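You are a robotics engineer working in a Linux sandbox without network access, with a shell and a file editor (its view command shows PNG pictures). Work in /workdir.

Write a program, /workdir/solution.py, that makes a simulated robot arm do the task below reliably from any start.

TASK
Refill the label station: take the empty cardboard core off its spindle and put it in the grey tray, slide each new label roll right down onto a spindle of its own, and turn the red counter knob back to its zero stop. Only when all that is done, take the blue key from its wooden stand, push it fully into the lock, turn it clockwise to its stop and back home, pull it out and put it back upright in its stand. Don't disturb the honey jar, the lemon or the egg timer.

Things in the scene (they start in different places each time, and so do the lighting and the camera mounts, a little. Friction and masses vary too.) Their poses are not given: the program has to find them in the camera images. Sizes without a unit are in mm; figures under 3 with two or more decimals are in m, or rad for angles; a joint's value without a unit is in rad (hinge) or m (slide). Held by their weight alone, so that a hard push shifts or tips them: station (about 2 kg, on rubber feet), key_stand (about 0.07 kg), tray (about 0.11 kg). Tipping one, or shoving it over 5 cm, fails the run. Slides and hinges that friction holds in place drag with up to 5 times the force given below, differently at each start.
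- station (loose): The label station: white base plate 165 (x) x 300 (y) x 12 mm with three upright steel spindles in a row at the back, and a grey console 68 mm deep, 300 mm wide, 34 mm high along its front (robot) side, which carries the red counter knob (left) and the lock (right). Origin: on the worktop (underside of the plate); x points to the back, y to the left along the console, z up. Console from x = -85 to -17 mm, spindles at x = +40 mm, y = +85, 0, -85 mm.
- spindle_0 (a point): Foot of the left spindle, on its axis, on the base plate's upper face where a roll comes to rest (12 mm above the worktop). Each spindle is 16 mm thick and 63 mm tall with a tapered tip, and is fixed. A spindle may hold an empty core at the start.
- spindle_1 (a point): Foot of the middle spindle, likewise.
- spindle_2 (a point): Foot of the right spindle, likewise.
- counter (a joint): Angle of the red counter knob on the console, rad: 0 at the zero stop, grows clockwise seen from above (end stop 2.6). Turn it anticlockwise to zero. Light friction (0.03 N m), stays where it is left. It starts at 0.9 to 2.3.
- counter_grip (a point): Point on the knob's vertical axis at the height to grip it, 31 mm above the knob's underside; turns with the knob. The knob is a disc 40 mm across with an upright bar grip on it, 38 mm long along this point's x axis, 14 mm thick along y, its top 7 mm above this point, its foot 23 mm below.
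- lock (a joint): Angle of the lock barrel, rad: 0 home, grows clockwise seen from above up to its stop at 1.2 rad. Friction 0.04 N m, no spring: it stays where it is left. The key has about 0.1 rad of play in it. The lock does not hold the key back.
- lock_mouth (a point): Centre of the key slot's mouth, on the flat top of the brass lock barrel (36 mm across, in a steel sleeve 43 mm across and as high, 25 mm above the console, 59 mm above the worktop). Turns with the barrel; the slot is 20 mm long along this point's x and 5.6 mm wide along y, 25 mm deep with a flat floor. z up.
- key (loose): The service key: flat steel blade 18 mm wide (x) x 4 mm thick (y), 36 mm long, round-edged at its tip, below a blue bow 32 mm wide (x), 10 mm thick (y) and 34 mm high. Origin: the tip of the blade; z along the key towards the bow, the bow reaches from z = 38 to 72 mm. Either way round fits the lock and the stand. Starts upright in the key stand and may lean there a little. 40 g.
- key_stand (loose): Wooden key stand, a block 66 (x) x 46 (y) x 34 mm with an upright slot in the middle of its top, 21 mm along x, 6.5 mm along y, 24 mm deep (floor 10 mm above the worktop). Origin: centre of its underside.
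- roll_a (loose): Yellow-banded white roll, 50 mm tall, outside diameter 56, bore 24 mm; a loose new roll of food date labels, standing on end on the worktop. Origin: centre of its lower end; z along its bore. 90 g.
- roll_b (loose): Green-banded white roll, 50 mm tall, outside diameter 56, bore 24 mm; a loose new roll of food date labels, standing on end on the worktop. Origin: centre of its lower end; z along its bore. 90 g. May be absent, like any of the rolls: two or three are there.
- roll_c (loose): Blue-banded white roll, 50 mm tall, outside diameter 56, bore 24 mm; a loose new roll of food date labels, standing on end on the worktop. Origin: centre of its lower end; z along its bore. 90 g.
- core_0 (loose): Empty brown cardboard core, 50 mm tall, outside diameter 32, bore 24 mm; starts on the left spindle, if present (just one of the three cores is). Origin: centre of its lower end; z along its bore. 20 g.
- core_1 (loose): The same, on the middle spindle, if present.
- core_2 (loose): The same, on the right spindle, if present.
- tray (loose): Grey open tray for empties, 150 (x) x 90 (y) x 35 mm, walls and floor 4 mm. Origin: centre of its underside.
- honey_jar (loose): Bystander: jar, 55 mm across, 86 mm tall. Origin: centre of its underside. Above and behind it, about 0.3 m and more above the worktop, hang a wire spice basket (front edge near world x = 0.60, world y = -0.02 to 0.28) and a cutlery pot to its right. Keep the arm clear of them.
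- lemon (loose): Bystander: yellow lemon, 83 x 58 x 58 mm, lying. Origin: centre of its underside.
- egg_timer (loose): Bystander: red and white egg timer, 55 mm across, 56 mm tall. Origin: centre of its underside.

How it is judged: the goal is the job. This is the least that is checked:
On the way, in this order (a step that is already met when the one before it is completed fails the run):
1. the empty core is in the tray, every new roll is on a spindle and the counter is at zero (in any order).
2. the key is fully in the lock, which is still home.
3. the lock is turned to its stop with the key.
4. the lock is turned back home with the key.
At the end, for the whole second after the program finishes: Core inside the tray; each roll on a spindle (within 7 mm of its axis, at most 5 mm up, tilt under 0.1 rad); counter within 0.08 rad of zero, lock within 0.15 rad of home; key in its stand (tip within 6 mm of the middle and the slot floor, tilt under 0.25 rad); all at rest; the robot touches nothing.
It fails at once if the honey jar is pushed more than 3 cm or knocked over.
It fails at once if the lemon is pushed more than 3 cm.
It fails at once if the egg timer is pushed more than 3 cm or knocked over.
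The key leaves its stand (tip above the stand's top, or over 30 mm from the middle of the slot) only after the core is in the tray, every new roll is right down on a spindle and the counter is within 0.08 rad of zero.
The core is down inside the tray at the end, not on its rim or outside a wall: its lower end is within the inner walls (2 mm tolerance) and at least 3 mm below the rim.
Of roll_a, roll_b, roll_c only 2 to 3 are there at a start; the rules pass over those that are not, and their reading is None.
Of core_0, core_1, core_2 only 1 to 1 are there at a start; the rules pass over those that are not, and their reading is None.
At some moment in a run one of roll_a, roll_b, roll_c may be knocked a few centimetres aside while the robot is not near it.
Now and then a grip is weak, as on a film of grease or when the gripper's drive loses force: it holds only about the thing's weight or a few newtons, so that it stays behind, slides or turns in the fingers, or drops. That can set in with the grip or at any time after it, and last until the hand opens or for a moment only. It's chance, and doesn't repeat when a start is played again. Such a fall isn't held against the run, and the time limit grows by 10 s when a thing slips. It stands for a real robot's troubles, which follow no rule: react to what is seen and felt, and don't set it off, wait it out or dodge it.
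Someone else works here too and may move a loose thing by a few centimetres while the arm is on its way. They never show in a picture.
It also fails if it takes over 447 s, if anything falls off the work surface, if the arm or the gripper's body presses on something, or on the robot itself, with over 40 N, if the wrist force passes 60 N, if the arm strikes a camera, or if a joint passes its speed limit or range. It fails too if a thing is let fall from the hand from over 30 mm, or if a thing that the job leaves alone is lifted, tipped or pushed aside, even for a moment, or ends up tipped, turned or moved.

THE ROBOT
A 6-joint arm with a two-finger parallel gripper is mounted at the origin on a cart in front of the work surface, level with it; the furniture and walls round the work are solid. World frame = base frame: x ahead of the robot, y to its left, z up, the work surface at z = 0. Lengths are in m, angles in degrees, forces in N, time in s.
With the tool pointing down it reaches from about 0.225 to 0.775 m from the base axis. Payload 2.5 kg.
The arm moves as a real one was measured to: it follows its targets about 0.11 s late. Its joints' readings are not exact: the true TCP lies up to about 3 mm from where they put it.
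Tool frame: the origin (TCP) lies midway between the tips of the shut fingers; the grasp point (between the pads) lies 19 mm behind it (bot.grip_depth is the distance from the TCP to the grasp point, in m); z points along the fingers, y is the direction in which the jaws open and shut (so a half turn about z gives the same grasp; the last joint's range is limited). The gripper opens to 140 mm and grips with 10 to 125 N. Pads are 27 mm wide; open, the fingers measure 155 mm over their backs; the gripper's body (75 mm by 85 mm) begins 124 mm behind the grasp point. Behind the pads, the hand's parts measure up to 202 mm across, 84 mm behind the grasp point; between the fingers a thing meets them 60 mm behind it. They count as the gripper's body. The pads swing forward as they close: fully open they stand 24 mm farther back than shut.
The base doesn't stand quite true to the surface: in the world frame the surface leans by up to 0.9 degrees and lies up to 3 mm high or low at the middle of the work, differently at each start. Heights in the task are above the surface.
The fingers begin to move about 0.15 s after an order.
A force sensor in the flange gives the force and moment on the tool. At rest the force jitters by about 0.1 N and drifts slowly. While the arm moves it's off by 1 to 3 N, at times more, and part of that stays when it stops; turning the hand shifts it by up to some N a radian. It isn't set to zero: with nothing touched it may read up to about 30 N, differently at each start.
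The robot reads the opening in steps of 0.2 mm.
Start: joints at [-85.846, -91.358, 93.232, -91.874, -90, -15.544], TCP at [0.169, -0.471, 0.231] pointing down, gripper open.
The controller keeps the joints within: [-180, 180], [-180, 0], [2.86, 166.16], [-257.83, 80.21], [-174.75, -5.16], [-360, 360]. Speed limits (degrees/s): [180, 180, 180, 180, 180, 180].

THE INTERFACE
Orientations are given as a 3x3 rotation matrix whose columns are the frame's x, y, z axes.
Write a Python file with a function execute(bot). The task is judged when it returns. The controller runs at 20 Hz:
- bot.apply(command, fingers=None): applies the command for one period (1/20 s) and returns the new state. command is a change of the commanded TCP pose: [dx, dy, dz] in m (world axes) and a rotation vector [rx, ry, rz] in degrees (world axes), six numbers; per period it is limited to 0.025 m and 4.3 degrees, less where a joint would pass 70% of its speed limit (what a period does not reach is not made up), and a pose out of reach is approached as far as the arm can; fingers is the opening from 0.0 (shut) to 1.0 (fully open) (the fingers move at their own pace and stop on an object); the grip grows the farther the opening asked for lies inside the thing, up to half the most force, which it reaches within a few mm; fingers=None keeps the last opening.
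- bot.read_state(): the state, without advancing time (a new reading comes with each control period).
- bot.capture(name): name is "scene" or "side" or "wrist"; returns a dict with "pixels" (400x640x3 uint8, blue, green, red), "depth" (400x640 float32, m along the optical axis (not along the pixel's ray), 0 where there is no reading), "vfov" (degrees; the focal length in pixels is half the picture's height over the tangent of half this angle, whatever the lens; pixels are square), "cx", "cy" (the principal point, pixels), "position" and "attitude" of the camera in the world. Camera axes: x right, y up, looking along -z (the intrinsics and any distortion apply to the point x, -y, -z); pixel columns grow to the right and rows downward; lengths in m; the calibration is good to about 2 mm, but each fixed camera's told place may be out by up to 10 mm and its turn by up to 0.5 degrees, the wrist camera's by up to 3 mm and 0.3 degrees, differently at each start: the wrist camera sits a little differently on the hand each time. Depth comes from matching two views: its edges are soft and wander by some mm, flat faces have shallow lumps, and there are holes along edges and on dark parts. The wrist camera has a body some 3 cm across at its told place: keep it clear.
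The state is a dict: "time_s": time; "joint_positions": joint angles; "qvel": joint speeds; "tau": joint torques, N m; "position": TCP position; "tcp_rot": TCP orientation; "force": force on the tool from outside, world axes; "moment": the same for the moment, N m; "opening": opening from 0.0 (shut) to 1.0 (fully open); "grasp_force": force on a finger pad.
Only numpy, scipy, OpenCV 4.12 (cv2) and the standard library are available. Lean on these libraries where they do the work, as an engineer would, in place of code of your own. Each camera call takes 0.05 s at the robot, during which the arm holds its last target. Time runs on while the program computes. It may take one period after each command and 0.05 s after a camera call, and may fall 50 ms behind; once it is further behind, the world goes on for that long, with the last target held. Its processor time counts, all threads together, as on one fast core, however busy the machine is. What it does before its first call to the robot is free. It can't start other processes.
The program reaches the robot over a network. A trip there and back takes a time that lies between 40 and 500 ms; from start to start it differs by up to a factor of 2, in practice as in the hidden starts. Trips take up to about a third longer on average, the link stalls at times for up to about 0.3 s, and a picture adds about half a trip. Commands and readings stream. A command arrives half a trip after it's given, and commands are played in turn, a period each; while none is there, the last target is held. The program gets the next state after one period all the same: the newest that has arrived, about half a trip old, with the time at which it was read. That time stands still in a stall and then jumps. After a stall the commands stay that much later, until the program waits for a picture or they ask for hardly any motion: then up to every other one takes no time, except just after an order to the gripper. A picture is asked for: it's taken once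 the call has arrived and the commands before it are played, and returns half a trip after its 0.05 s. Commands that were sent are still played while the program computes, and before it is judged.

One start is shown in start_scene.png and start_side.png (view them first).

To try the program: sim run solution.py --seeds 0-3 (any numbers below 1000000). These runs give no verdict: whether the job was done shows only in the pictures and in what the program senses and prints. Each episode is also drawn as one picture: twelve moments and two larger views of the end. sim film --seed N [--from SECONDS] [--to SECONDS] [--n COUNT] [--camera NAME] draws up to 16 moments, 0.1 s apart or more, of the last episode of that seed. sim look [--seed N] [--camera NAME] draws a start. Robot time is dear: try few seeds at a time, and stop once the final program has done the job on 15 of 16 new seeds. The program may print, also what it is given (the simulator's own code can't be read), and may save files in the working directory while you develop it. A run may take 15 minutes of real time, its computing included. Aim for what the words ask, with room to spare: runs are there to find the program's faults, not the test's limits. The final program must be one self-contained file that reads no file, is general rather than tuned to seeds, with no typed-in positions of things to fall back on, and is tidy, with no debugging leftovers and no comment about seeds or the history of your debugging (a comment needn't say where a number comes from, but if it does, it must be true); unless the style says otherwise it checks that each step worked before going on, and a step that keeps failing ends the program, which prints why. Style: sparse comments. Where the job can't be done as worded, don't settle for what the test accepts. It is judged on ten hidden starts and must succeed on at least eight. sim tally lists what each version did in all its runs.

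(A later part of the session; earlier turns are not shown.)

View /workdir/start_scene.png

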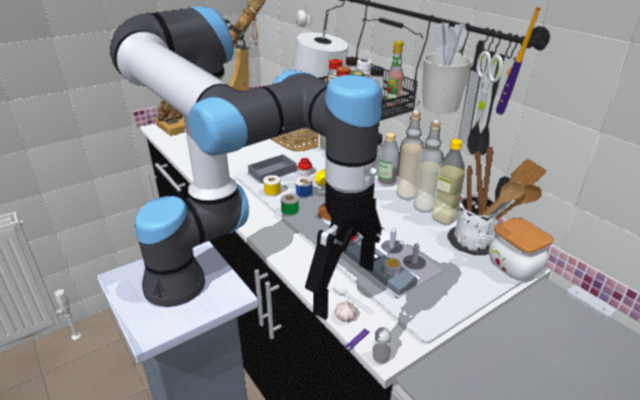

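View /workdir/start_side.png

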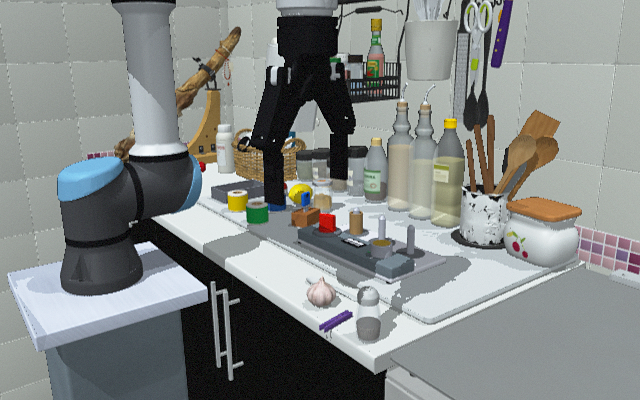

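```bash
cd /workdir; cp solution.py dev/v1.py; cat > solution.py <<'E'
"""Refill the label station, zero its counter and work the lock with the key.

Lengths are in mm and angles in degrees, in a frame levelled to the work surface.
A hand pose is (x, y, z, yaw, pitch): yaw is the heading of the tool's x axis, the side
the wrist camera is on, and pitch turns the hand about the direction the jaws move in.
"""
from collections import deque, namedtuple

import cv2
import numpy as np
from scipy import ndimage
from scipy.optimize import least_squares
from scipy.spatial.transform import Rotation

DT = 0.05
TRIES = 4

FULL_OPENING = 140.0
PAD_HALF_WIDTH, PAD_THICKNESS, PAD_LENGTH = 13.5, 7.5, 66.0
OPEN_PAD_Z = -24.0
GRIP_STIFFNESS = 13.0   # N for each mm that the ordered opening lies inside a thing
CAMERA_AT, WRIST_AT = (85.0, 0.0, -224.0), (0.0, 0.0, -340.0)

FRONT = -180.0          # yaw with the camera on the robot's side
CLEAR_Z = 95.0          # above everything that stands on the board
WORK_X, WORK_Y = (270.0, 700.0), (-500.0, 520.0)
BASKET_X, BASKET_Y = 600.0, -20.0
SURVEY_X, SURVEY_Z, SURVEY_YS = 490.0, 200.0, (-220.0, 40.0, 260.0)

LOCK_TO_KNOB = 170.0
SPINDLES = [(90.0, 90.0 + y) for y in (-85.0, 0.0, 85.0)]     # from the lock, in station axes
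PLATE_Z, SPINDLE_Z, KNOB_Z, KNOB_THICKNESS = 12.0, 75.0, 78.0, 14.0
LOCK_Z, LOCK_FLOOR_Z, LOCK_TRAVEL, KEY_PLAY = 59.0, 34.0, 68.8, 5.7
STAND_Z, STAND_FLOOR_Z, TRAY_FLOOR_Z, TRAY_Z = 34.0, 10.0, 4.0, 35.0
TUBE_LENGTH, ROLL_WIDTH, CORE_WIDTH, RING_RADIUS, TUBE_GRIP_Z = 50.0, 56.0, 32.0, 14.5, 16.0
KEY_LENGTH, KEY_GRIP_Z, BOW_WIDTH, BOW_HEIGHT, BOW_THICKNESS = 72.0, 41.0, 32.0, 34.0, 10.0

Spot = namedtuple("Spot", "xy heading")
Slot = namedtuple("Slot", "xy heading top_z floor_z")
Tube = namedtuple("Tube", "centre axis")
Hold = namedtuple("Hold", "origin lean")    # a held thing's lower end in the tool frame; the pitch that rights it


class Failed(Exception):
    """A step did not work, and may be tried again."""


class Stopped(Exception):
    """The job can't go on."""


# Geometry

def wrap(angle, period=360.0):
    return (angle + period / 2) % period - period / 2


def unit(heading):
    return np.array([np.cos(np.radians(heading)), np.sin(np.radians(heading))])


def turned(points, heading):
    c, s = unit(heading)
    return np.asarray(points, float) @ np.array([[c, s], [-s, c]])


def heading_of(vector):
    return np.degrees(np.arctan2(vector[1], vector[0]))


def tool_axes(yaw, pitch):
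    return Rotation.from_euler("ZXY", [yaw, 180.0, pitch], degrees=True).as_matrix()


def overhang(yaw, pitch):
    """How far the camera or the wrist stands out beyond the TCP, away from the robot."""
    row = tool_axes(yaw, pitch)[0]
    return max(row @ CAMERA_AT + 20.0, row @ WRIST_AT + 50.0)


def yaw_along(heading, pitch=0.0):
    """Of the two yaws along a line, the one that keeps the hand farther from the things at the back."""
    yaw = FRONT + wrap(heading - FRONT, 180.0)
    other = yaw + 180.0 if yaw < FRONT + 60.0 else yaw - 180.0
    return other if overhang(other, pitch) < overhang(yaw, pitch) - 10.0 else yaw


def pad_setback(opening):
    """How far the fingertips stand behind the TCP."""
    return -OPEN_PAD_Z * (opening / FULL_OPENING) ** 2.4


def carry_pose(hold, xy, z, yaw):
    """The hand pose that puts a held thing upright with its lower end at xy, z."""
    return np.r_[np.r_[xy, z] - tool_axes(yaw, hold.lean) @ hold.origin, yaw, hold.lean]


def backed_off(pose, distance):
    return np.r_[pose[:3] - distance * tool_axes(*pose[3:])[:, 2], pose[3:]]


def line(start, goal, speed, turn_speed=55.0, pivot=(0.0, 0.0, 0.0), eased=False):
    """Poses, a period apart, that take the tool's point `pivot` straight from start to goal."""
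    def at_pivot(pose, sign):
        return np.r_[pose[:3] + sign * tool_axes(*pose[3:]) @ pivot, pose[3:]]

    start = at_pivot(start, 1)
    change = at_pivot(goal, 1) - start
    length, angle = np.linalg.norm(change[:3]), np.linalg.norm(change[3:])
    seconds = max(length / speed, angle / turn_speed, eased * np.sqrt((length + 2 * angle) / 160.0))
    shares = np.linspace(0, 1, int(seconds / DT) + 2)[1:]
    if eased:
        shares = shares ** 2 * (3 - 2 * shares)
    return [at_pivot(start + change * share, -1) for share in shares]


def fit_plane(points, bands):
    """z = a x + b y + c through the points that lie within narrowing bands of it."""
    if len(points) < 300:
        return None
    rows = np.c_[points[:, :2], np.ones(len(points))]
    plane = np.array([0.0, 0.0, np.median(points[:, 2])])
    for band in bands:
        near = np.abs(rows @ plane - points[:, 2]) < band
        if near.sum() < 100:
            return None
        plane = np.linalg.lstsq(rows[near], points[near, 2], rcond=None)[0]
    return plane


def circle(xy, radius, *heights):
    ring = xy + radius * unit(np.arange(0.0, 360.0, 10.0)).T
    return np.vstack([np.c_[ring, np.full(len(ring), z)] for z in heights])


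def box(xy, heading, length, width, *heights):
    corners = xy + turned([(a * length / 2, b * width / 2) for a in (-1, 1) for b in (-1, 1)], heading)
    return np.vstack([np.c_[corners, np.full(4, z)] for z in heights])


def long_axis(points):
    """Middle and direction of a long patch of points."""
    heading = heading_of(np.linalg.eigh(np.cov(points[:, :2].T))[1][:, 1])
    middle = np.percentile(turned(points[:, :2], -heading), (3, 97), axis=0).mean(0)
    return Spot(turned(middle, heading), heading)


def box_distance(excess):
    """Signed distance to a box, from each coordinate's excess over the box's half size."""
    return np.linalg.norm(np.maximum(excess, 0), axis=-1) + np.minimum(excess.max(-1), 0)


def tube_distance(points, tube, width):
    along = (points - tube.centre) @ tube.axis
    radial = np.linalg.norm(points - tube.centre - along[..., None] * tube.axis, axis=-1)
    return box_distance(np.stack([radial - width / 2, np.abs(along) - TUBE_LENGTH / 2], -1))


def hull_distance(pixels, corners):
    """Signed distance of pixels outside the convex hull of the corners."""
    hull = corners[cv2.convexHull(corners.astype(np.float32), returnPoints=False).ravel()]
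    edges = np.roll(hull, -1, axis=0) - hull
    normals = np.c_[edges[:, 1], -edges[:, 0]] / (np.linalg.norm(edges, axis=1)[:, None] + 1e-9)
    return (pixels @ normals.T - (hull * normals).sum(1)).max(1)


def hand_clearance(points, pose, opening):
    """Gap between the hand in a pose and the points, and from the basket at the back."""
    x, y, z = ((points - pose[:3]) @ tool_axes(*pose[3:])).T
    z, side = z + pad_setback(opening), np.abs(y) - opening / 2
    pads = np.c_[np.abs(x) - PAD_HALF_WIDTH, np.abs(side - PAD_THICKNESS / 2) - PAD_THICKNESS / 2, z]
    links = np.c_[np.abs(x) - 22.0, side - 40.0, z + PAD_LENGTH]
    body = np.c_[np.abs(x - 30.0) - 70.0, np.abs(y) - 50.0, z + 140.0]
    gaps = np.min([box_distance(part) for part in (pads, links, body)], axis=0)
    back = BASKET_X if pose[1] > BASKET_Y - 80.0 else WORK_X[1]
    return min(np.partition(np.r_[gaps, [np.inf] * 3], 2)[2], back - pose[0] - overhang(*pose[3:]) + 10.0)


# Vision. The colour tests are ratios, so that they hold in shadow and glare.

def is_warm(bgr):
    return bgr[..., 0] + 4 < 0.78 * bgr[..., 2]


def is_red(bgr):
    return is_warm(bgr) & (bgr[..., 1] - bgr[..., 0] < 0.17 * (bgr[..., 2] - bgr[..., 0]))


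def is_brown(bgr):
    """Wood, cardboard and brass."""
    return is_warm(bgr) & ~is_red(bgr)


def is_blue(bgr):
    return bgr[..., 2] + 8 < 0.66 * bgr[..., 0]


def is_coloured(bgr):
    return (bgr.min(-1) + 8 < 0.7 * bgr.max(-1)) & ~is_red(bgr)


class View:
    """A wrist picture with a point for each pixel; in the tool frame at first."""

    def __init__(self, shot, eye, axes):
        self.bgr = shot["pixels"].astype(np.float32)
        self.eye, self.axes = eye, axes
        self.tcp, self.tool = np.zeros(3), np.eye(3)
        self.centre = np.array([shot["cx"], shot["cy"]])
        depth = cv2.medianBlur(shot["depth"] * 1000.0, 3)
        self.focal = depth.shape[0] / 2 / np.tan(np.radians(shot["vfov"]) / 2)
        rows, cols = np.indices(depth.shape)
        self.xyz = eye + self.rays(cols, rows) * depth[..., None]
        self.area = (depth / self.focal) ** 2
        self.valid = depth > 0
        self.flat = self.valid & (cv2.morphologyEx(depth, cv2.MORPH_GRADIENT, np.ones((3, 3))) < 4.0)
        near = cv2.morphologyEx((self.xyz[..., 2] < 3.0).astype(np.uint8), cv2.MORPH_OPEN, np.ones((7, 7)))
        self.hand = cv2.dilate(near, np.ones((9, 9))) > 0

    def rays(self, cols, rows):
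        x, y = (cols - self.centre[0]) / self.focal, (self.centre[1] - rows) / self.focal
        return np.stack([x, y, -np.ones_like(x)], -1) @ self.axes.T

    def project(self, points):
        local = (points - self.eye) @ self.axes
        return self.centre + self.focal * local[..., :2] / local[..., 2:] * (-1, 1)

    def sample(self, image, points):
        return ndimage.map_coordinates(image, self.project(points).T[::-1], order=1)

    def reframe(self, origin, axes):
        self.xyz, self.eye, self.tcp = ((p - origin) @ axes for p in (self.xyz, self.eye, self.tcp))
        self.axes, self.tool = axes.T @ self.axes, axes.T @ self.tool

    def in_tool(self):
        return (self.xyz - self.tcp) @ self.tool

    def layer(self, low, high):
        x, y, z = np.moveaxis(self.xyz, -1, 0)
        return (self.valid & ~self.hand & (z > low) & (z < high)
                & (x > WORK_X[0]) & (x < WORK_X[1]) & (y > WORK_Y[0]) & (y < WORK_Y[1]))

    def distance(self, xy):
        return np.hypot(self.xyz[..., 0] - xy[0], self.xyz[..., 1] - xy[1])

    def solids(self):
        """A thinned cloud without the false points that trail behind edges."""
        return self.xyz[::2, ::2][(self.flat & self.layer(-25, 200))[::2, ::2]]

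    def blobs(self, mask, smallest, largest=np.inf):
        """Points of each connected patch with an area in the given range (mm^2), largest first."""
        count, labels = cv2.connectedComponents(mask.astype(np.uint8))
        areas = np.bincount(labels[mask], self.area[mask], count)
        return [self.xyz[labels == i] for i in np.argsort(-areas) if smallest < areas[i] < largest]

    def fit_outline(self, colour, model, guess, held=False):
        """Fit the outline of a convex model to a coloured patch; None if too little of it matches."""
        zoom, corners = 3, self.project(model(np.asarray(guess, float)))
        low = np.maximum(corners.min(0).astype(int) - 10, 0)
        high = np.minimum(corners.max(0).astype(int) + 11, self.bgr.shape[1::-1])
        if (high - low < 12).any():
            return None
        window = self.bgr[low[1]:high[1], low[0]:high[0]]
        patch = colour(cv2.resize(window, None, fx=zoom, fy=zoom)).astype(np.uint8)
        contours = cv2.findContours(patch, cv2.RETR_EXTERNAL, cv2.CHAIN_APPROX_NONE)[0]
        if not contours:
            return None
        edge = (np.vstack(contours)[::2, 0] + 0.5) / zoom - 0.5 + low
        col, row = np.round(edge).astype(int).T
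        keep = ((edge > low + 0.5) & (edge < high - 1.5)).all(1) & (np.abs(hull_distance(edge, corners)) < 8)
        edge = edge[keep & (held | ~self.hand[row, col])]
        if len(edge) < 30:
            return None

        def misfit(params):
            return hull_distance(edge, self.project(model(params[:-1]))) - params[-1]

        fit = np.r_[guess, 0.0]
        for scale in (1.5, 0.5):
            fit = least_squares(lambda p: np.r_[misfit(p), p[-1]], fit, loss="cauchy",
                                f_scale=scale, max_nfev=25, xtol=1e-5).x
        matched = (np.abs(misfit(fit)) < 1.2).sum() * 2 / zoom
        perimeter = cv2.arcLength(cv2.convexHull(corners.astype(np.float32)), True)
        return fit[:-1] if matched > 0.4 * perimeter and abs(fit[-1]) < 2.0 else None


def run_end(profile, contrast):
    """Sub-pixel index at which the even run that a profile starts with ends; None if that is unclear."""
    first = int(np.argmax(np.abs(profile - np.median(profile[:3])) > contrast / 2))
    if not 2 < first < len(profile) - 2:
        return None
    inside, outside = profile[first - 3], profile[first + 2]
    if abs(outside - inside) < contrast:
        return None
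    return first + 1.5 - ((profile[first - 1:first + 2] - inside) / (outside - inside)).sum()


def fingertip_error(view):
    """Where a view in the tool frame puts the wide open fingertips, less where they are."""
    grey, reach = view.bgr.mean(2), np.arange(-10, 11)

    def edges(error):
        """Pixels along each pad's inner edge, and along both pads' front edges."""
        tips = [(side, error + (0.0, side * FULL_OPENING / 2, OPEN_PAD_Z)) for side in (-1, 1)]
        inner = [tip + np.outer(np.linspace(-7, 7, 15), (1, 0, 0)) for _, tip in tips]
        front = [tip + (PAD_HALF_WIDTH, side * y, 0) for side, tip in tips for y in np.linspace(2, 5, 5)]
        return [view.project(np.array(points)) for points in (*inner, front)]

    def shift(pixels, axis, sign):
        found = []
        for pixel in pixels:
            col, row = np.round(pixel).astype(int)
            end = run_end(grey[row + sign * reach, col] if axis else grey[row, col + sign * reach], 30.0)
            if end is not None:
                found.append((col, row)[axis] + sign * (end + reach[0]) - pixel[axis])
        return np.median(found) if len(found) > 3 else np.nan

    def places(error):
        return np.array([pixels[:, axis].mean() for pixels, axis in zip(edges(error), (0, 0, 1))])

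    error = np.zeros(3)
    for _ in range(3):
        shifts = np.array([shift(*scan) for scan in zip(edges(error), (0, 0, 1), (1, -1, -1))])
        target = places(error) + np.nan_to_num(shifts)
        error = least_squares(lambda e: places(e) - target, error).x
    return error if (np.abs(shifts) < 0.5).all() and np.linalg.norm(error) < 9.0 else None


class Station:
    def __init__(self, lock, knob):
        self.lock, self.knob = lock, knob.xy
        self.middle = (lock + knob.xy) / 2
        self.heading = heading_of(knob.xy - lock) - 90.0
        self.yaw = yaw_along(self.heading)
        self.counter = wrap(self.heading - knob.heading - 70.0, 180.0) + 70.0
        self.spindles = lock + turned(SPINDLES, self.heading)


def find_knob(view):
    for top in view.blobs(view.layer(KNOB_Z - 4, KNOB_Z + 4) & is_red(view.bgr), 200, 800):
        bar = long_axis(top)
        xy = view.fit_outline(is_red, lambda p: circle(p, 20.0, 41.0, 48.0), bar.xy)
        if xy is not None:
            return Spot(xy, bar.heading)
    return None


def find_locks(view):
    tops = view.blobs(view.layer(LOCK_Z - 2.5, LOCK_Z + 2.5) & is_brown(view.bgr), 550, 1250)
    fits = [view.fit_outline(is_brown, lambda p: circle(p, 18.0, LOCK_Z), top[:, :2].mean(0)) for top in tops]
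    return [xy for xy in fits if xy is not None]


def find_station(view):
    knob = find_knob(view)
    for lock in find_locks(view) if knob else []:
        if abs(np.linalg.norm(knob.xy - lock) - LOCK_TO_KNOB) < 4:
            return Station(lock, knob)
    return None


def lock_angle(view, station):
    """Clockwise from home: the direction in which a dark line through the barrel stands out most."""
    shade = np.log(view.bgr[..., 2] + 1)

    def level(angle, offsets):
        grid = [(a, side * b) for a in range(-9, 10) for b in offsets for side in (-1, 1)]
        points = station.lock + turned(grid, station.heading - angle)
        return view.sample(shade, np.c_[points, np.full(len(points), LOCK_Z)]).mean()

    return max(np.arange(-6.0, 76.0), key=lambda angle: level(angle, (3.3, 4.0)) - level(angle, (1.6, 2.3)))


def spindle_load(view, xy):
    """What a spindle carries: "roll" (right down), "core", "other" or None."""
    radius, tall = view.distance(xy), view.layer(PLATE_Z + 25, 135)
    ring = tall & view.flat & (radius > 20) & (radius < 27)
    if view.area[ring].sum() > 300:
        heights = np.percentile(view.xyz[ring][:, 2], (20, 80))
        return "roll" if np.abs(heights - PLATE_Z - TUBE_LENGTH).max() < 3.0 else "other"
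    if view.area[tall & (radius < 21) & is_brown(view.bgr)].sum() > 120:
        return "core"
    return "other" if view.area[view.flat & view.layer(PLATE_Z + 6, 135) & (radius > 13) & (radius < 30)].sum() > 200 else None


def find_rolls(view):
    """Centres of the rolls that stand on the board, by the cardboard ring in their tops."""
    found = []
    top = view.layer(TUBE_LENGTH - 3, TUBE_LENGTH + 3)
    for ring in view.blobs(view.layer(TUBE_LENGTH - 10, TUBE_LENGTH + 3) & is_brown(view.bgr), 80, 800):
        guess, radius = cv2.minEnclosingCircle(ring[:, :2].astype(np.float32))
        if 11 < radius < 20:
            xy = view.fit_outline(is_brown, lambda p: circle(p, RING_RADIUS, TUBE_LENGTH), guess)
            if xy is not None and all(np.linalg.norm(xy - other) > 20 for other in found):
                if view.area[top & (np.abs(view.distance(xy) - 22) < 5)].sum() > 700:
                    found.append(xy)
    return found


def find_tray(view):
    floor = cv2.morphologyEx(view.layer(2.0, 6.5).astype(np.uint8), cv2.MORPH_CLOSE, np.ones((3, 3)))
    floor = cv2.morphologyEx(floor, cv2.MORPH_OPEN, np.ones((9, 9))) > 0
    for points in view.blobs(floor & view.layer(0, 9), 4000, 14000):
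        xy, (a, b), angle = cv2.minAreaRect(points[:, :2].astype(np.float32))
        if 95 < max(a, b) < 155 and 55 < min(a, b) < 95:
            return Spot(np.array(xy), angle if a > b else angle + 90.0)
    return None


def core_in_tray(view, tray):
    for points in view.blobs(view.layer(TRAY_FLOOR_Z + 2, 90) & is_brown(view.bgr), 150):
        inside = (np.abs(turned(points[:, :2] - tray.xy, -tray.heading)) < (78, 48)).all(1)
        if inside.mean() > 0.9 and np.percentile(points[:, 2], 95) < TRAY_FLOOR_Z + 60:
            return True
    return False


def find_stand(view):
    for top in view.blobs(view.layer(STAND_Z - 2.5, STAND_Z + 2.5) & is_brown(view.bgr), 1200, 3400):
        xy, (a, b), angle = cv2.minAreaRect(top[:, :2].astype(np.float32))
        fit = view.fit_outline(is_brown, lambda p: box(p[:2], p[2], 66.0, 46.0, 0.0, STAND_Z),
                               (*xy, angle if a > b else angle + 90.0))
        if fit is not None:
            return Slot(fit[:2], fit[2], STAND_Z, STAND_FLOOR_Z)
    return None


def find_bow(view, slot):
    """Middle and direction of the top of the key's bow, if the key stands right down in the slot."""
    top_z = slot.floor_z + KEY_LENGTH
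    blue = is_blue(view.bgr) & (view.distance(slot.xy) < 32) & view.layer(top_z - 4, top_z + 25)
    for top in view.blobs(blue, 100):
        if abs(np.percentile(top[:, 2], 90) - top_z) < 3:
            return long_axis(top)
    return None


def find_tubes(view, colour, width, known):
    """Rolls or cores in any attitude, by their coloured parts, away from the known places."""
    found, cloud = [], view.solids()
    cloud = cloud[np.abs(cloud[:, 2]) > 3]

    def tube_of(params):
        return Tube(params[:3], params[3:] / np.linalg.norm(params[3:]))

    def match(tube, seed):
        """Shares of the seed that lies on the tube and of the tube's outline that is filled."""
        frame = Rotation.align_vectors([tube.axis], [[0, 0, 1]])[0]
        rims = tube.centre + frame.apply(circle(np.zeros(2), width / 2 - 2, 2 - TUBE_LENGTH / 2, TUBE_LENGTH / 2 - 2))
        outline = np.zeros(view.valid.shape, np.uint8)
        cv2.fillConvexPoly(outline, cv2.convexHull(view.project(rims).astype(np.int32)), 1)
        seen = view.xyz[(outline > 0) & view.valid & ~view.hand]
        if len(seen) < 300:
            return 0.0
        gaps = tube_distance(seen, tube, width)
        bore = tube_distance(seen, tube, 2 * RING_RADIUS) < 1.5
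        return min(np.mean((np.abs(gaps) < 2.0) | bore), np.mean(tube_distance(seed, tube, width) < 2.5))

    for seed in view.blobs(colour(view.bgr) & view.flat & view.layer(-12, 135), 40, 3400):
        middle = seed.mean(0)
        if any(np.linalg.norm(middle[:2] - xy) < 30 for xy in known + [t.centre[:2] for t in found]):
            continue
        near = cloud[np.linalg.norm(cloud - middle, axis=1) < width / 2 + 18]
        near = near[::len(near) // 250 + 1]
        starts = [np.r_[middle - (0, 0, 0.4 * width), unit(heading), 0] for heading in range(0, 180, 45)]
        starts += [np.r_[middle - (0, 0, 20), 0.6 * unit(heading), 1] for heading in range(0, 360, 120)]
        tubes = [tube_of(least_squares(
            lambda p: np.r_[tube_distance(near, tube_of(p), width), 10 * (p[3:] @ p[3:] - 1)],
            start, loss="cauchy", x_scale=(20, 20, 20, 1, 1, 1), max_nfev=30).x) for start in starts]
        score, tube = max(((match(tube, seed), tube) for tube in tubes), key=lambda pair: pair[0])
        if score > 0.8:
            found.append(tube)
    return found


def free_spots(view, radius):
    """Places on the board with nothing within the radius, on a 12 mm grid."""
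    cell = 3.0
    cells = (view.xyz[view.layer(-2, 2)][:, :2] - (WORK_X[0], WORK_Y[0])) // cell
    board = np.zeros((int(np.ptp(WORK_X) / cell) + 1, int(np.ptp(WORK_Y) / cell) + 1), bool)
    board[tuple(cells.astype(int).T)] = True
    room = ndimage.distance_transform_edt(board)[::4, ::4] * cell
    return np.argwhere(room > radius) * 4 * cell + (WORK_X[0], WORK_Y[0])


def held_roll(view):
    """How a roll sits between the fingers; None if its top isn't there."""
    local = view.in_tool()
    x, y, z = np.moveaxis(local, -1, 0)
    points = local[view.flat & (np.abs(x) < 45) & (np.abs(y) < ROLL_WIDTH / 2 - 3) & (z > -62) & (z < 4)]
    plane = fit_plane(points, (15, 6, 3, 1.5))
    if plane is None:
        return None
    lean = np.degrees(np.arctan(plane[0]))
    along, up = np.insert(turned([(1, 0), (0, -1)], lean), 1, 0, axis=1)
    base = np.array([0, 0, plane[2]])
    face = points[np.abs(points[:, :2] @ plane[:2] + plane[2] - points[:, 2]) < 2]

    def ring(p):
        return view.tcp + (base + circle(p, RING_RADIUS, 0.0) @ np.array([along, (0, 1, 0), up])) @ view.tool.T

    centre = view.fit_outline(is_brown, ring, (((face - base) @ along).mean(), 0.0), held=True)
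    if centre is None:
        return None
    return Hold(base + centre[0] * along + (0, centre[1], 0) - TUBE_LENGTH * up, lean)


def held_key(view):
    """How the key sits between the fingers: from the bow's profile and, where it shows, the blade's corner."""
    local = view.in_tool()
    x, y, z = np.moveaxis(local, -1, 0)
    points = local[is_blue(view.bgr) & view.valid & (np.abs(x) < 45) & (np.abs(y) < 2.2) & (z > -70) & (z < 35)][:, ::2]
    if len(points) < 100:
        return None
    rounding, bow_z = 4.5, KEY_LENGTH - BOW_HEIGHT / 2

    def misfit(p):
        return box_distance(np.abs(turned(points - p[:2], -p[2])) - (BOW_WIDTH / 2, BOW_HEIGHT / 2) + rounding) - rounding

    start = np.percentile(points[:, 0], 90) - BOW_WIDTH / 2, np.percentile(points[:, 1], 10) + BOW_HEIGHT / 2
    fit = min((least_squares(misfit, (*start, lean), loss="cauchy", f_scale=0.4) for lean in (0.0, -25.0, 25.0)),
              key=lambda result: result.cost)
    if np.mean(np.abs(fit.fun) < 1.0) < 0.6:
        return None
    lean = fit.x[2]
    tip = fit.x[:2] + turned((0.0, bow_z), lean)

    step, offsets = 0.6, np.arange(-6, 9)
    scan = np.insert(tip + turned([(8.7 + step * k, 0.0) for k in offsets], lean), 1, 0, axis=1)
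    scan = view.tcp + scan @ view.tool.T
    if not is_blue(np.stack([view.sample(view.bgr[..., i], scan) for i in range(3)], -1)).any():
        end = run_end(view.sample(view.bgr.mean(2), scan), 16.0)
        if end is not None and abs(end + offsets[0]) * step < 1.5:
            slide = (end + offsets[0]) * step
            print("      blade", round(slide, 2), round(lean, 2), tip.round(2))
            tip, lean = tip + turned((slide, 0.0), lean), lean - np.degrees(slide / bow_z)
    return Hold(np.insert(tip, 1, 0), lean)


class Arm:
    """Motion, touch and sight, all in the levelled frame."""

    def __init__(self, bot):
        self.bot = bot
        self.state = bot.read_state()
        self.sent = (1000.0 * np.array(self.state["position"]), np.array(self.state["tcp_rot"]))
        self.table = (np.zeros(3), np.eye(3))
        self.pose = np.r_[self.sent[0], heading_of(self.sent[1][:, 0]), 0.0]
        self.fingers = FULL_OPENING
        self.wrenches = deque(maxlen=4)
        self.delays = []
        self.camera_errors = []
        self.white = np.ones(3)

    @property
    def time(self):
        return self.state["time_s"]

    @property
    def delay(self):
        """From a command to the reading that shows it done."""
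        return np.median(self.delays[-7:]) if self.delays else 1.0

    @property
    def opening(self):
        return self.state["opening"] * FULL_OPENING

    @property
    def holding(self):
        return self.state["grasp_force"] > 0.1

    def reached(self):
        """The pose as last read."""
        origin, axes = self.table
        tool = axes.T @ self.state["tcp_rot"]
        yaw = self.pose[3] + wrap(heading_of(tool[:, 1]) + 90.0 - self.pose[3])
        return np.r_[(1000.0 * self.state["position"] - origin) @ axes, yaw, heading_of((-tool[2, 2], tool[2, 0]))]

    def at(self, z=None, yaw=None, pitch=None):
        return np.array([old if new is None else new for old, new in zip(self.pose, (None, None, z, yaw, pitch))])

    def step(self, pose):
        origin, axes = self.table
        position, rotation = origin + axes @ pose[:3], axes @ tool_axes(*pose[3:])
        turn = Rotation.from_matrix(rotation @ self.sent[1].T).as_rotvec(degrees=True)
        self.state = self.bot.apply(np.r_[(position - self.sent[0]) / 1000.0, turn], self.fingers / FULL_OPENING)
        self.sent, self.pose = (position, rotation), np.array(pose, float)
        self.wrenches.append(np.r_[self.state["force"], self.state["moment"]])

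    def move(self, goal, speed=200.0, turn_speed=55.0, pivot=(0.0, 0.0, 0.0)):
        if np.abs(goal - self.pose).max() > 0.02:
            for pose in line(self.pose, goal, speed, turn_speed, pivot, eased=True):
                self.step(pose)

    def wait(self, seconds):
        end = self.time + seconds
        while self.time < end:
            self.step(self.pose)

    def arrived(self):
        return np.abs(self.reached() - self.pose).max() < 0.15 and np.abs(self.state["qvel"]).max() < 0.5

    def settle(self):
        """Wait until the readings show the last command."""
        start = self.time
        while not self.arrived() and self.time < start + self.delay + 0.4:
            self.step(self.pose)
        if self.arrived() and self.time > start + 0.2:
            self.delays.append(self.time - start)

    def tare(self):
        self.settle()
        self.wait(0.1)
        return np.mean(self.wrenches, axis=0)

    def feel(self, poses, zero, force, torque=np.inf):
        """Follow poses until the load passes a limit, and go back to where it did. True if it did."""
        todo, end = deque(poses), np.inf
        poses = np.array([self.pose, *poses])
        while self.time < end and (todo or not self.arrived()):
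            self.step(todo.popleft() if todo else self.pose)
            if not todo:
                end = min(end, self.time + self.delay + 0.4)
            load = (self.wrenches[-1] + self.wrenches[-2]) / 2 - zero
            if np.linalg.norm(load[:3]) > force or abs(load[5]) > torque:
                for pose in line(self.pose, poses[np.argmin(np.linalg.norm(poses - self.reached(), axis=1))], 150.0):
                    self.step(pose)
                self.wait(self.delay)
                return True
        return False

    def set_fingers(self, opening):
        """Order an opening and wait until the fingers stand still."""
        self.fingers = float(np.clip(opening, 0.0, FULL_OPENING))
        start, last, since = self.time, self.opening, self.time
        while abs(self.opening - self.fingers) > 0.25 and self.time < start + 3.0:
            self.step(self.pose)
            if abs(self.opening - last) > 0.25:
                last, since = self.opening, self.time
            if self.time > since + 0.2 and (since > start or self.time > start + self.delay + 0.6):
                break

    def grip(self, width, force):
        """Close on a thing and ease off to about the force, so that it slides before the wrist is overloaded."""
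        for self.fingers in np.linspace(width + 4.0, width - 2.0, 7):
            self.step(self.pose)
        self.wait(self.delay + 0.15)
        self.set_fingers(width - 2.5)
        squeeze = self.state["grasp_force"]
        print("      grip", round(self.opening, 1), round(squeeze, 1))
        if squeeze < 5.0 or abs(self.opening - width) > 3.0:
            raise Failed(f"the grip did not take ({self.opening:.1f} mm, {squeeze:.1f} N)")
        self.fingers += (squeeze - force) / GRIP_STIFFNESS

    def look(self, level=True):
        """Take a wrist picture. Open fingertips in it fix the camera's place, and the board the frame."""
        self.settle()
        shot = self.bot.capture("wrist")
        self.state = self.bot.read_state()
        tcp, tool = 1000.0 * self.state["position"], self.state["tcp_rot"]
        view = View(shot, (1000.0 * shot["position"] - tcp) @ tool, tool.T @ shot["attitude"])
        if self.opening > FULL_OPENING - 0.3 and len(self.camera_errors) < 5:
            error = fingertip_error(view)
            if error is not None:
                self.camera_errors.append(error)
        if self.camera_errors:
            error = np.median(self.camera_errors, axis=0)
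            view.xyz, view.eye = view.xyz - error, view.eye - error
        view.reframe((self.table[0] - tcp) @ tool, tool.T @ self.table[1])
        if level:
            self.level(view)
        view.bgr /= self.white.astype(np.float32)
        return view

    def level(self, view):
        board = view.flat & view.layer(-10, 10) & (view.xyz[..., 0] > 400)
        plane = fit_plane(view.xyz[board][::7], (5, 3, 1.5, 1.5))
        if plane is None:
            return
        origin = np.array([0, 0, plane[2]])
        axes = Rotation.align_vectors([[-plane[0], -plane[1], 1]], [[0, 0, 1]])[0].as_matrix()
        view.reframe(origin, axes)
        self.pose[:3] = (self.pose[:3] - origin) @ axes
        self.table = (self.table[0] + self.table[1] @ origin, self.table[1] @ axes)
        colours = view.bgr[board][::7] + 1
        self.white = np.median(colours / colours.mean(1, keepdims=True), axis=0)


class Job:
    def __init__(self, bot):
        self.arm = Arm(bot)
        self.station = self.tray = self.stand = None
        self.loads = []         # what each spindle carried when last seen
        self.rolls = []         # where rolls stood when last seen
        self.roll_count = 0
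        self.hold = None        # of the key, while it is gripped
        self.key_slot = None    # the slot that the gripped key stands in
        self.lock_worked = False

    def say(self, text):
        print(f"[{self.arm.time:5.1f} s] {text}")

    def repeat(self, name, step, tries=TRIES):
        """Run a step until it reports its goal met."""
        failures = 0
        for _ in range(3 * tries):
            try:
                if step():
                    self.say(f"{name}: done")
                    return
            except Failed as why:
                self.say(f"{name}: {why}")
                failures += 1
                if failures == tries:
                    break
        raise Stopped(f"{name} keeps failing")

    # Moving and looking

    def travel(self, pose):
        """Up, across and down to a pose."""
        arm = self.arm
        height = max(CLEAR_Z, arm.pose[2], pose[2]) if arm.holding else max(CLEAR_Z, min(arm.pose[2], pose[2]))
        if arm.pose[2] < height - 1:
            arm.move(arm.at(z=height))
        arm.move(np.r_[pose[:2], max(pose[2], height), pose[3:]])
        arm.move(pose)

    def pass_stand(self, yaw):
        """Carry a thing past the key, not over it."""
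        x, y = self.stand.xy
        self.arm.move(np.array([min(x + 58.0, BASKET_X - 60.0), y, self.arm.pose[2], yaw, 0.0]))

    def look_at(self, xy, z=115.0, yaw=FRONT, ahead=35.0, carrying=False):
        """Look at a place that lies ahead of the fingers, on the camera's side."""
        arm = self.arm
        x, y = xy - ahead * unit(yaw)
        x = min(x, BASKET_X - 75.0 if y > BASKET_Y - 80.0 else WORK_X[1] - 90.0)
        if not carrying:
            arm.move(arm.at(z=max(arm.pose[2], CLEAR_Z)))
            arm.fingers = FULL_OPENING
        self.travel(np.array([x, y, z, yaw, 0.0]))
        if not carrying:
            arm.set_fingers(FULL_OPENING)
        return arm.look()

    def overlook(self, y, x=SURVEY_X):
        """Look at a stretch of the board from high up, and note what stands on it."""
        view = self.look_at(np.array([x, y]), SURVEY_Z, ahead=0.0)
        self.station = find_station(view) or self.station
        self.tray = find_tray(view) or self.tray
        self.stand = find_stand(view) or self.stand
        self.note_rolls(find_rolls(view))
        return view

    def note_rolls(self, found):
        loaded = self.loads.count("roll")
        self.roll_count = min(max(self.roll_count, loaded + len(found)), len(SPINDLES))
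        unseen = [old for old in self.rolls if all(np.linalg.norm(old - new) > 50 for new in found)]
        self.rolls = found + (unseen if loaded + len(found) < self.roll_count or not self.loads else [])

    def see(self, name, find, xy, z, yaw, ahead, carrying):
        """Look for a thing where it was last seen, then from higher up."""
        for rise in (0.0, 60.0):
            view = self.look_at(xy, z + rise, yaw, ahead + rise / 3, carrying)
            thing = find(view)
            if thing is not None:
                return view, thing
        raise Failed(f"the {name} is not to be seen")

    def see_station(self, xy, z, ahead, carrying=False):
        view, self.station = self.see("station", find_station, xy, z, self.station.yaw, ahead, carrying)
        print("      station", self.station.lock.round(2), round(self.station.heading, 2), round(self.station.counter, 1))
        return view

    def see_stand(self, z=115.0, carrying=False):
        view, self.stand = self.see("key stand", find_stand, self.stand.xy, z, yaw_along(self.stand.heading),
                                    48.0 if carrying else 60.0, carrying)
        return view

    def see_tray(self, z=115.0, carrying=False):
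        view, self.tray = self.see("tray", find_tray, self.tray.xy, z, FRONT, 50.0, carrying)
        return view

    def inspect(self):
        view = self.see_station(self.station.middle, 140.0, 80.0)
        self.loads = [spindle_load(view, xy) for xy in self.station.spindles]
        print("      loads", self.loads)
        return view

    def survey(self):
        for y in SURVEY_YS:
            self.overlook(y)
        self.roll_count = min(max(self.roll_count, len(self.rolls)), len(SPINDLES))
        print("      ", np.round(self.arm.camera_errors, 2).tolist(), round(self.arm.delay, 2), self.rolls, self.tray, self.stand)
        if not (self.station and self.tray and self.stand and self.roll_count >= 2 and self.arm.camera_errors):
            raise Failed("the station, the tray, the key stand, the rolls or the fingertips are not to be seen")
        return True

    # Gripping and letting go

    def take(self, pose, top_z, width, force, margin=10.0):
        """Bring the open fingers round a thing whose top is at top_z, and grip it."""
        arm, opening = self.arm, width + 2 * margin
        arm.move(arm.at(z=max(arm.pose[2], CLEAR_Z)))
        arm.fingers = opening
        free = arm.wrenches[-1][2]
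        depth = max(top_z - pad_setback(opening) - pose[2], 3.0) / np.cos(np.radians(pose[4]))
        self.travel(backed_off(pose, depth + 12.0))
        arm.set_fingers(opening)
        arm.move(backed_off(pose, depth - 2.0), speed=30.0)
        zero = arm.tare()
        try:
            if zero[2] > free + 8.0 or arm.feel(line(arm.pose, pose, 40.0), zero, force=8.0):
                raise Failed("the fingers met something on the way down")
            arm.grip(width, force)
        except Failed:
            self.let_go(opening - arm.opening)
            raise

    def let_go(self, margin=10.0):
        arm = self.arm
        arm.set_fingers(arm.opening + margin)
        arm.move(backed_off(arm.pose, 50.0))
        arm.move(arm.at(z=max(arm.pose[2], CLEAR_Z)))
        arm.move(arm.at(pitch=0.0))

    def lift(self, z, name):
        self.arm.move(self.arm.at(z=z), speed=80.0)
        if not self.arm.holding:
            raise Failed(f"the {name} stayed behind")

    def lower(self, hold, xy, z, yaw, slow=5.0, force=5.0):
        """Lower a held thing from where it hovers until it touches down at about z. Its height then."""
        arm = self.arm
        near = carry_pose(hold, xy, z + slow, yaw)
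        arm.feel(line(arm.pose, near, 35.0) + line(near, carry_pose(hold, xy, z - 1.0, yaw), 6.0), arm.tare(), force)
        return arm.pose[2] - near[2] + z + slow

    def roomiest(self, poses, cloud, opening, effort):
        """Of several grasps, one with room for the hand and little effort."""
        cloud = cloud[np.linalg.norm(cloud[:, :2] - poses[0][:2], axis=1) < 200]
        cloud = cloud[cloud[:, 2] > min(pose[2] for pose in poses) - 22]
        gaps = np.array([hand_clearance(cloud, pose, opening) for pose in poses])
        best = np.argmax(np.minimum(gaps, 10.0) - [effort(pose) for pose in poses])
        return poses[best], gaps[best]

    def turn_to_stop(self, pose_at, start, stop, end, pivot=(0.0, 0.0, 0.0)):
        """Turn briskly to the angle `start`, then feel for a stop between `stop` and `end`."""
        arm, opening, sense = self.arm, self.arm.opening, np.sign(end - start)
        arm.move(pose_at(start), turn_speed=35.0, pivot=pivot)
        for _ in range(3):
            hit = arm.feel(line(arm.pose, pose_at(end), 10.0, 4.0, pivot), arm.tare(), force=30.0, torque=0.2)
            print("      stop", hit, round(arm.pose[3] - stop, 1), round(arm.opening - opening, 1), round(arm.state["grasp_force"], 1))
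            if not hit or sense * (arm.pose[3] - stop) > 0:
                return hit and arm.opening < opening + 1.5
        return False

    # The counter

    def zero_counter(self):
        self.inspect()
        station = self.station
        if abs(station.counter) < 3.5:
            return True
        self.take(np.r_[station.knob, KNOB_Z - 23.0, station.yaw - station.counter, 0.0], KNOB_Z, KNOB_THICKNESS, 25.0)
        hit = self.turn_to_stop(lambda yaw: self.arm.at(yaw=yaw), station.yaw - 4.0, station.yaw - 2.0, station.yaw + 6.0)
        self.let_go(16.0)
        if not hit:
            raise Failed("the zero stop was not felt")
        return False

    # Things that were dropped

    def find_stray(self, name, colour, width):
        """Search the board for a roll or core, and look at it closely."""
        def search(view):
            known = [self.station.lock, self.stand.xy, *find_rolls(view)]
            known += [xy for xy, load in zip(self.station.spindles, self.loads) if load == "roll"]
            return find_tubes(view, colour, width, known)

        for x, y in [(x, y) for x in (SURVEY_X, SURVEY_X - 90.0) for y in SURVEY_YS]:
            for tube in search(self.overlook(y, x)):
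                view = self.look_at(tube.centre[:2], max(115.0, tube.centre[2] + 70.0), ahead=60.0)
                for close in search(view):
                    if np.linalg.norm(close.centre - tube.centre) < 60:
                        print("      stray", close)
                        return view, close
            if width == ROLL_WIDTH and self.loads.count("roll") + len(self.rolls) >= self.roll_count:
                return None, None
        raise Failed(f"the {name} is not to be found")

    def take_stray(self, view, tube, width, upright):
        """Grip a tube however it lies; if it is to be set upright, with the hand tilted half way. Its hold."""
        axis = tube.axis * (1 if tube.axis[2] >= 0 else -1)
        tilt = np.degrees(np.arccos(axis[2]))
        grasps = []
        if tilt < 12:
            grasps = [(yaw, 0.0) for yaw in FRONT + np.arange(-90.0, 91.0, 10.0)]
        for yaw in (heading_of(axis), heading_of(-axis)):
            yaw = -120.0 + wrap(yaw + 120.0)
            grasps += [(yaw, pitch) for pitch in np.arange(-50.0, 51.0, 5.0)]

        def hold_of(pose):
            axes = tool_axes(*pose[3:])
            end = axis @ axes * (1 if axis @ axes[:, 2] < 0 else -1)
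            return Hold((tube.centre - pose[:3]) @ axes - end * TUBE_LENGTH / 2, heading_of((-end[2], end[0])))

        def effort(pose):
            lean = abs(hold_of(pose).lean) if upright else 0.0
            return 0.03 * abs(pose[4]) + 0.03 * lean + max(lean - 50.0, 0.0) + 0.005 * abs(pose[3] - FRONT)

        poses = [backed_off(np.r_[tube.centre, grasp], -7.0) for grasp in grasps]
        cloud = view.solids()
        pose, gap = self.roomiest(poses, cloud[tube_distance(cloud, tube, width) > 3.5], width + 14.0, effort)
        print("      grasp", pose, gap, hold_of(pose))
        if gap < 0.5:
            raise Failed("there is no room for the fingers")
        top_z = tube.centre[2] + axis[2] * TUBE_LENGTH / 2 + np.sin(np.radians(tilt)) * width / 2
        self.take(pose, top_z + abs(np.sin(np.radians(pose[4]))) * PAD_HALF_WIDTH, width, 15.0, margin=7.0)
        return hold_of(pose)

    def stand_roll_up(self, hold):
        """Set the roll in the hand upright on a free part of the board."""
        arm = self.arm
        self.lift(max(arm.pose[2] + 40.0, CLEAR_Z + 35.0), "roll")
        view = self.look_at(np.array([SURVEY_X - 20.0, np.mean(SURVEY_YS[1:])]), 170.0, ahead=-40.0, carrying=True)
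        yaws = [yaw_along(heading, hold.lean) for heading in (-60.0, -30.0, 0.0, 30.0, 60.0)]
        spots = [xy for xy in free_spots(view, ROLL_WIDTH / 2 + 6.0) if xy[0] < BASKET_X - 70.0]
        if not spots:
            raise Stopped("there is no free place to set a roll down")
        spots = sorted(spots, key=lambda xy: np.linalg.norm(xy - view.eye[:2]))[:12]
        cloud = view.solids()
        pose, gap = self.roomiest([carry_pose(hold, xy, 0.0, yaw) for xy in spots for yaw in yaws],
                                  cloud[cloud[:, 2] > 5], ROLL_WIDTH + 10.0, lambda p: 0.01 * overhang(*p[3:]))
        xy, yaw = (pose[:3] + tool_axes(*pose[3:]) @ hold.origin)[:2], pose[3]
        print("      set down", xy, pose, gap)
        self.travel(carry_pose(hold, xy, 35.0, yaw))
        self.lower(hold, xy, -2.0, yaw, slow=12.0)
        self.let_go()
        self.rolls.append(xy)

    # The core

    def clear_core(self):
        arm = self.arm
        view = self.inspect()
        if "core" in self.loads:
            xy = self.station.spindles[self.loads.index("core")]
            fit = view.fit_outline(is_brown, lambda p: circle(p, CORE_WIDTH / 2, PLATE_Z, PLATE_Z + TUBE_LENGTH), xy)
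            self.take(np.r_[xy if fit is None else fit, PLATE_Z + TUBE_GRIP_Z, self.station.yaw, 0.0],
                      PLATE_Z + TUBE_LENGTH, CORE_WIDTH, 12.0)
            self.lift(CLEAR_Z + TUBE_GRIP_Z, "core")
            self.pass_stand(FRONT)
            drop = TUBE_GRIP_Z
        elif core_in_tray(self.see_tray(), self.tray):
            return True
        else:
            view, tube = self.find_stray("core", is_brown, CORE_WIDTH)
            self.take_stray(view, tube, CORE_WIDTH, upright=False)
            self.lift(max(arm.pose[2] + 40.0, CLEAR_Z + 25.0), "core")
            drop = CORE_WIDTH / 2 - 7.0
        self.see_tray(arm.pose[2], carrying=True)
        if not arm.holding:
            raise Failed("the core was dropped")
        hold, yaw = Hold(np.array([0.0, 0.0, drop]), 0.0), yaw_along(self.tray.heading)
        self.travel(carry_pose(hold, self.tray.xy, TRAY_Z + 5.0, yaw))
        self.lower(hold, self.tray.xy, TRAY_FLOOR_Z, yaw)
        self.let_go()
        view = self.see_tray()
        self.note_rolls(find_rolls(view))
        if not core_in_tray(view, self.tray):
            raise Failed("the core is not in the tray")
        self.loads = [None if load == "core" else load for load in self.loads]
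        return True

    # The rolls

    def fetch_roll(self):
        xy = min(self.rolls, key=lambda roll: roll[1])
        view = self.look_at(xy)
        found = find_rolls(view)
        self.rolls = [roll for roll in self.rolls if roll is not xy]
        self.note_rolls(found)
        if not found:
            raise Failed("a roll is not where it was")
        cloud, grasps = view.solids(), []
        for roll in found:
            others = cloud[(np.linalg.norm(cloud[:, :2] - roll, axis=1) > ROLL_WIDTH / 2 + 4) & (cloud[:, 2] > 8)]
            poses = [np.r_[roll, TUBE_GRIP_Z, yaw, 0.0] for yaw in FRONT + np.arange(-90.0, 91.0, 7.5)]
            pose, gap = self.roomiest(poses, others, ROLL_WIDTH + 18.0, lambda p: 0.03 * abs(p[3] - self.station.yaw))
            grasps.append((min(gap, 5.0) - 0.02 * np.linalg.norm(roll - xy), gap, pose, roll))
        _, gap, pose, xy = max(grasps, key=lambda grasp: grasp[0])
        print("      roll", pose, round(gap, 1))
        if np.linalg.norm(xy - view.tcp[:2]) > 90:
            xy = min(find_rolls(self.look_at(xy)) or [xy], key=lambda roll: np.linalg.norm(roll - pose[:2]))
        self.take(np.r_[xy, pose[2:]], TUBE_LENGTH, ROLL_WIDTH, 13.0, margin=np.clip(gap + 7.0, 3.5, 9.0))
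        self.lift(CLEAR_Z + TUBE_GRIP_Z, "roll")
        self.rolls = [roll for roll in self.rolls if np.linalg.norm(roll - xy) > 30]

    def seat_roll(self, index):
        arm = self.arm
        self.pass_stand(self.station.yaw)
        for _ in range(3):
            hold = held_roll(self.see_station(self.station.middle, CLEAR_Z + TUBE_GRIP_Z, 55.0, carrying=True))
            print("      hold", hold)
            if not arm.holding:
                raise Failed("the roll was dropped")
            if hold is None or abs(hold.lean) > 12:
                break
            xy, yaw = self.station.spindles[index], self.station.yaw
            self.travel(carry_pose(hold, xy, SPINDLE_Z + 5.0, yaw))
            height = self.lower(hold, xy, PLATE_Z + 0.5, yaw)
            print("      seat", round(height, 1))
            if height > PLATE_Z + 5.0 and arm.holding:
                view = arm.look(level=False)
                hold = held_roll(view) or hold
                height = (view.tcp + view.tool @ hold.origin)[2]
            if height < PLATE_Z + 15.0 or not arm.holding:
                self.let_go(8.0)
                return
            arm.move(arm.at(z=CLEAR_Z + max(hold.origin[2], TUBE_GRIP_Z)), speed=50.0)
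        self.stand_roll_up(hold or Hold(np.array([0.0, 0.0, TUBE_GRIP_Z]), 0.0))
        raise Failed("the roll would not go on its spindle")

    def load_rolls(self):
        """Load one more roll, or make sure that none is left."""
        loaded = self.loads.count("roll")
        if loaded == self.roll_count:
            view = self.overlook(np.mean(SURVEY_YS[1:]) + 50.0)
            if loaded == self.roll_count:
                if not core_in_tray(view, self.tray):
                    self.repeat("core", self.clear_core)
                return True
        if "other" in self.loads or not self.rolls:
            view, tube = self.find_stray("roll", is_coloured, ROLL_WIDTH)
            if tube is not None:
                self.stand_roll_up(self.take_stray(view, tube, ROLL_WIDTH, upright=True))
                self.inspect()
                return False
        if None not in self.loads:
            self.inspect()
            raise Failed("no spindle is free")
        self.fetch_roll()
        try:
            self.seat_roll(self.loads.index(None))
        finally:
            if not self.arm.holding:
                self.inspect()
        if self.loads.count("roll") <= loaded:
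            raise Failed("the roll is not down on its spindle")
        return False

    # The key

    def lock_slot(self, angle=0.0):
        return Slot(self.station.lock, self.station.heading - angle, LOCK_Z, LOCK_FLOOR_Z)

    def locate_key(self):
        """The slot that the key stands in, and its bow."""
        def in_stand():
            return find_bow(self.see_stand(), self.stand), self.stand

        def in_lock():
            view = self.look_at(self.station.lock, 140.0, self.station.yaw, 65.0)
            return find_bow(view, self.lock_slot()), self.lock_slot()

        near_lock = np.linalg.norm(self.arm.pose[:2] - self.station.lock) < 100
        for look in (in_lock, in_stand) if near_lock else (in_stand, in_lock):
            bow, slot = look()
            if bow is not None:
                return slot, bow
        raise Failed("the key is neither in its stand nor in the lock")

    def grip_key(self, slot, bow):
        if slot.top_z == LOCK_Z:
            yaw = self.station.yaw + wrap(bow.heading - self.station.yaw + 35.0, 180.0) - 35.0
        else:
            yaw = yaw_along(slot.heading)
        xy = slot.xy + unit(yaw) * ((bow.xy - slot.xy) @ unit(yaw))
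        self.take(np.r_[xy, slot.floor_z + KEY_GRIP_Z, yaw, 0.0], slot.floor_z + KEY_LENGTH, BOW_THICKNESS, 20.0, 12.0)
        self.hold, self.key_slot = Hold(np.array([0.0, 0.0, KEY_GRIP_Z]), 0.0), slot

    def release_key(self):
        self.hold = self.key_slot = None
        self.let_go(20.0)

    def pull_key(self):
        arm, slot = self.arm, self.key_slot
        arm.move(arm.at(z=arm.pose[2] + slot.top_z - slot.floor_z + 3.0), speed=35.0)
        arm.move(arm.at(z=CLEAR_Z + self.hold.origin[2]), speed=80.0)
        self.key_slot = None

    def measure_key(self, view):
        hold = held_key(view)
        print("      key", hold)
        if not self.arm.holding:
            self.hold = None
            raise Failed("the key slipped out of the fingers")
        if hold is None:
            raise Failed("the key is not to be seen in the fingers")
        self.hold = hold

    def insert_key(self, slot):
        """Push the key into a slot. True if it was felt to meet the floor."""
        arm, hold = self.arm, self.hold
        yaw = yaw_along(slot.heading, hold.lean)
        bottom = max(slot.floor_z - 1.5, slot.top_z + 3.0 + 0.25 * abs(hold.lean) - hold.origin[2])
        for offset in ((0, 0), (1.3, 0), (-1.3, 0), (0, 1.2), (0, -1.2)):
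            xy = slot.xy + turned(offset, yaw)
            hover = carry_pose(hold, xy, slot.top_z + 2.0, yaw)
            if np.linalg.norm(hover - arm.pose) > 10:
                self.travel(hover)
            arm.move(hover)
            zero = arm.tare()
            if not arm.feel(line(hover, carry_pose(hold, xy, slot.top_z - 4.0, yaw), 3.5), zero, force=7.0):
                break
            print("      miss", round(arm.pose[2] - hover[2] + 2.0, 2))
            arm.move(hover)
        else:
            arm.move(arm.at(z=CLEAR_Z + hold.origin[2]))
            raise Failed("the key missed the slot")
        near = carry_pose(hold, xy, bottom + 4.5, yaw)
        hit = arm.feel(line(arm.pose, near, 15.0), zero, force=12.0)
        hit = hit or arm.feel(line(near, carry_pose(hold, xy, bottom, yaw), 3.5), arm.tare(), force=4.0)
        height = arm.pose[2] - hover[2] + slot.top_z + 2.0
        print("      floor", hit, round(height - slot.floor_z, 2), (np.mean(arm.wrenches, axis=0) - zero).round(1)[:3])
        self.key_slot = slot._replace(xy=xy)
        return hit and abs(height - slot.floor_z) < 1.5

    def turn_lock(self):
        arm, home, hold = self.arm, self.station.yaw, self.hold
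        tip = arm.pose[:3] + tool_axes(*arm.pose[3:]) @ hold.origin

        def pose_at(yaw):
            return carry_pose(hold, tip[:2], tip[2] + 0.4, yaw)

        for name, end, sense in (("its stop", home - LOCK_TRAVEL, -1), ("home", home, 1)):
            angles = end + sense * (KEY_PLAY + np.array([-2.0, -1.0, 9.0]))
            if not self.turn_to_stop(pose_at, *angles, pivot=hold.origin):
                self.release_key()
                raise Failed(f"the lock was not felt to reach {name}")
        arm.move(pose_at(home), pivot=hold.origin)
        self.lock_worked = True

    def work_key(self):
        """Take the key one stage on from wherever it is."""
        arm = self.arm
        if self.hold is None:
            slot, bow = self.locate_key()
            if self.lock_worked and slot.top_z == STAND_Z:
                return True
            self.grip_key(slot, bow)
        if self.key_slot is not None:
            in_lock = self.key_slot.top_z == LOCK_Z
            if in_lock and not self.lock_worked:
                self.turn_lock()
            self.pull_key()
            if not arm.holding:
                self.hold = None
                raise Failed("the key stayed behind")
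        z = CLEAR_Z + max(self.hold.origin[2], KEY_GRIP_Z)
        if not self.lock_worked or np.linalg.norm(arm.pose[:2] - self.station.lock) < 100:
            view = self.see_station(self.station.lock, z, 30.0, carrying=True)
            self.measure_key(view)
            angle = lock_angle(view, self.station)
            print("      lock", angle)
            if not self.lock_worked or angle > 7.0:
                self.lock_worked = False
                seated = self.insert_key(self.lock_slot(angle if angle > 4.0 else 0.0))
                if not seated or abs(self.hold.lean) > 3.0 or self.hold.origin[2] > KEY_GRIP_Z + 8.0:
                    self.release_key()
                return False
        self.measure_key(self.see_stand(z, carrying=True))
        self.insert_key(self.stand)
        self.release_key()
        return False

    def run(self):
        self.repeat("survey", self.survey, 2)
        self.repeat("counter", self.zero_counter)
        self.repeat("core", self.clear_core)
        self.repeat("rolls", self.load_rolls, TRIES + 2)
        if abs(self.station.counter) >= 3.5:
            self.repeat("counter", self.zero_counter)
        self.repeat("key", self.work_key, TRIES + 2)


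def execute(bot):
    job = Job(bot)
    try:
        job.run()
    except Stopped as why:
        job.say(f"stopped: {why}")
E
cat > dev/t5.py <<'E'
from off import *
for tag in sys.argv[1:]:
  print(tag)
  for i,arm,v in views(tag):
    t=time.time();st=S.find_station(v); sd=S.find_stand(v); tr=S.find_tray(v)
    print(i,arm.camera_errors and arm.camera_errors[-1],arm.white,'st',st and (st.lock,round(st.heading,2),round(st.counter,1),S.lock_angle(v,st),[S.spindle_load(v,p) for p in st.spindles]))
    print('    ',S.find_rolls(v),tr and (tr.xy,S.core_in_tray(v,tr)),sd and (sd.xy,round(sd.heading,1),S.find_bow(v,sd)), S.held_key(v) if arm.opening<12 else S.held_roll(v) if 50<arm.opening<60 else '')
E
python3 dev/t5.py 0647_236 0647_386 s3
```

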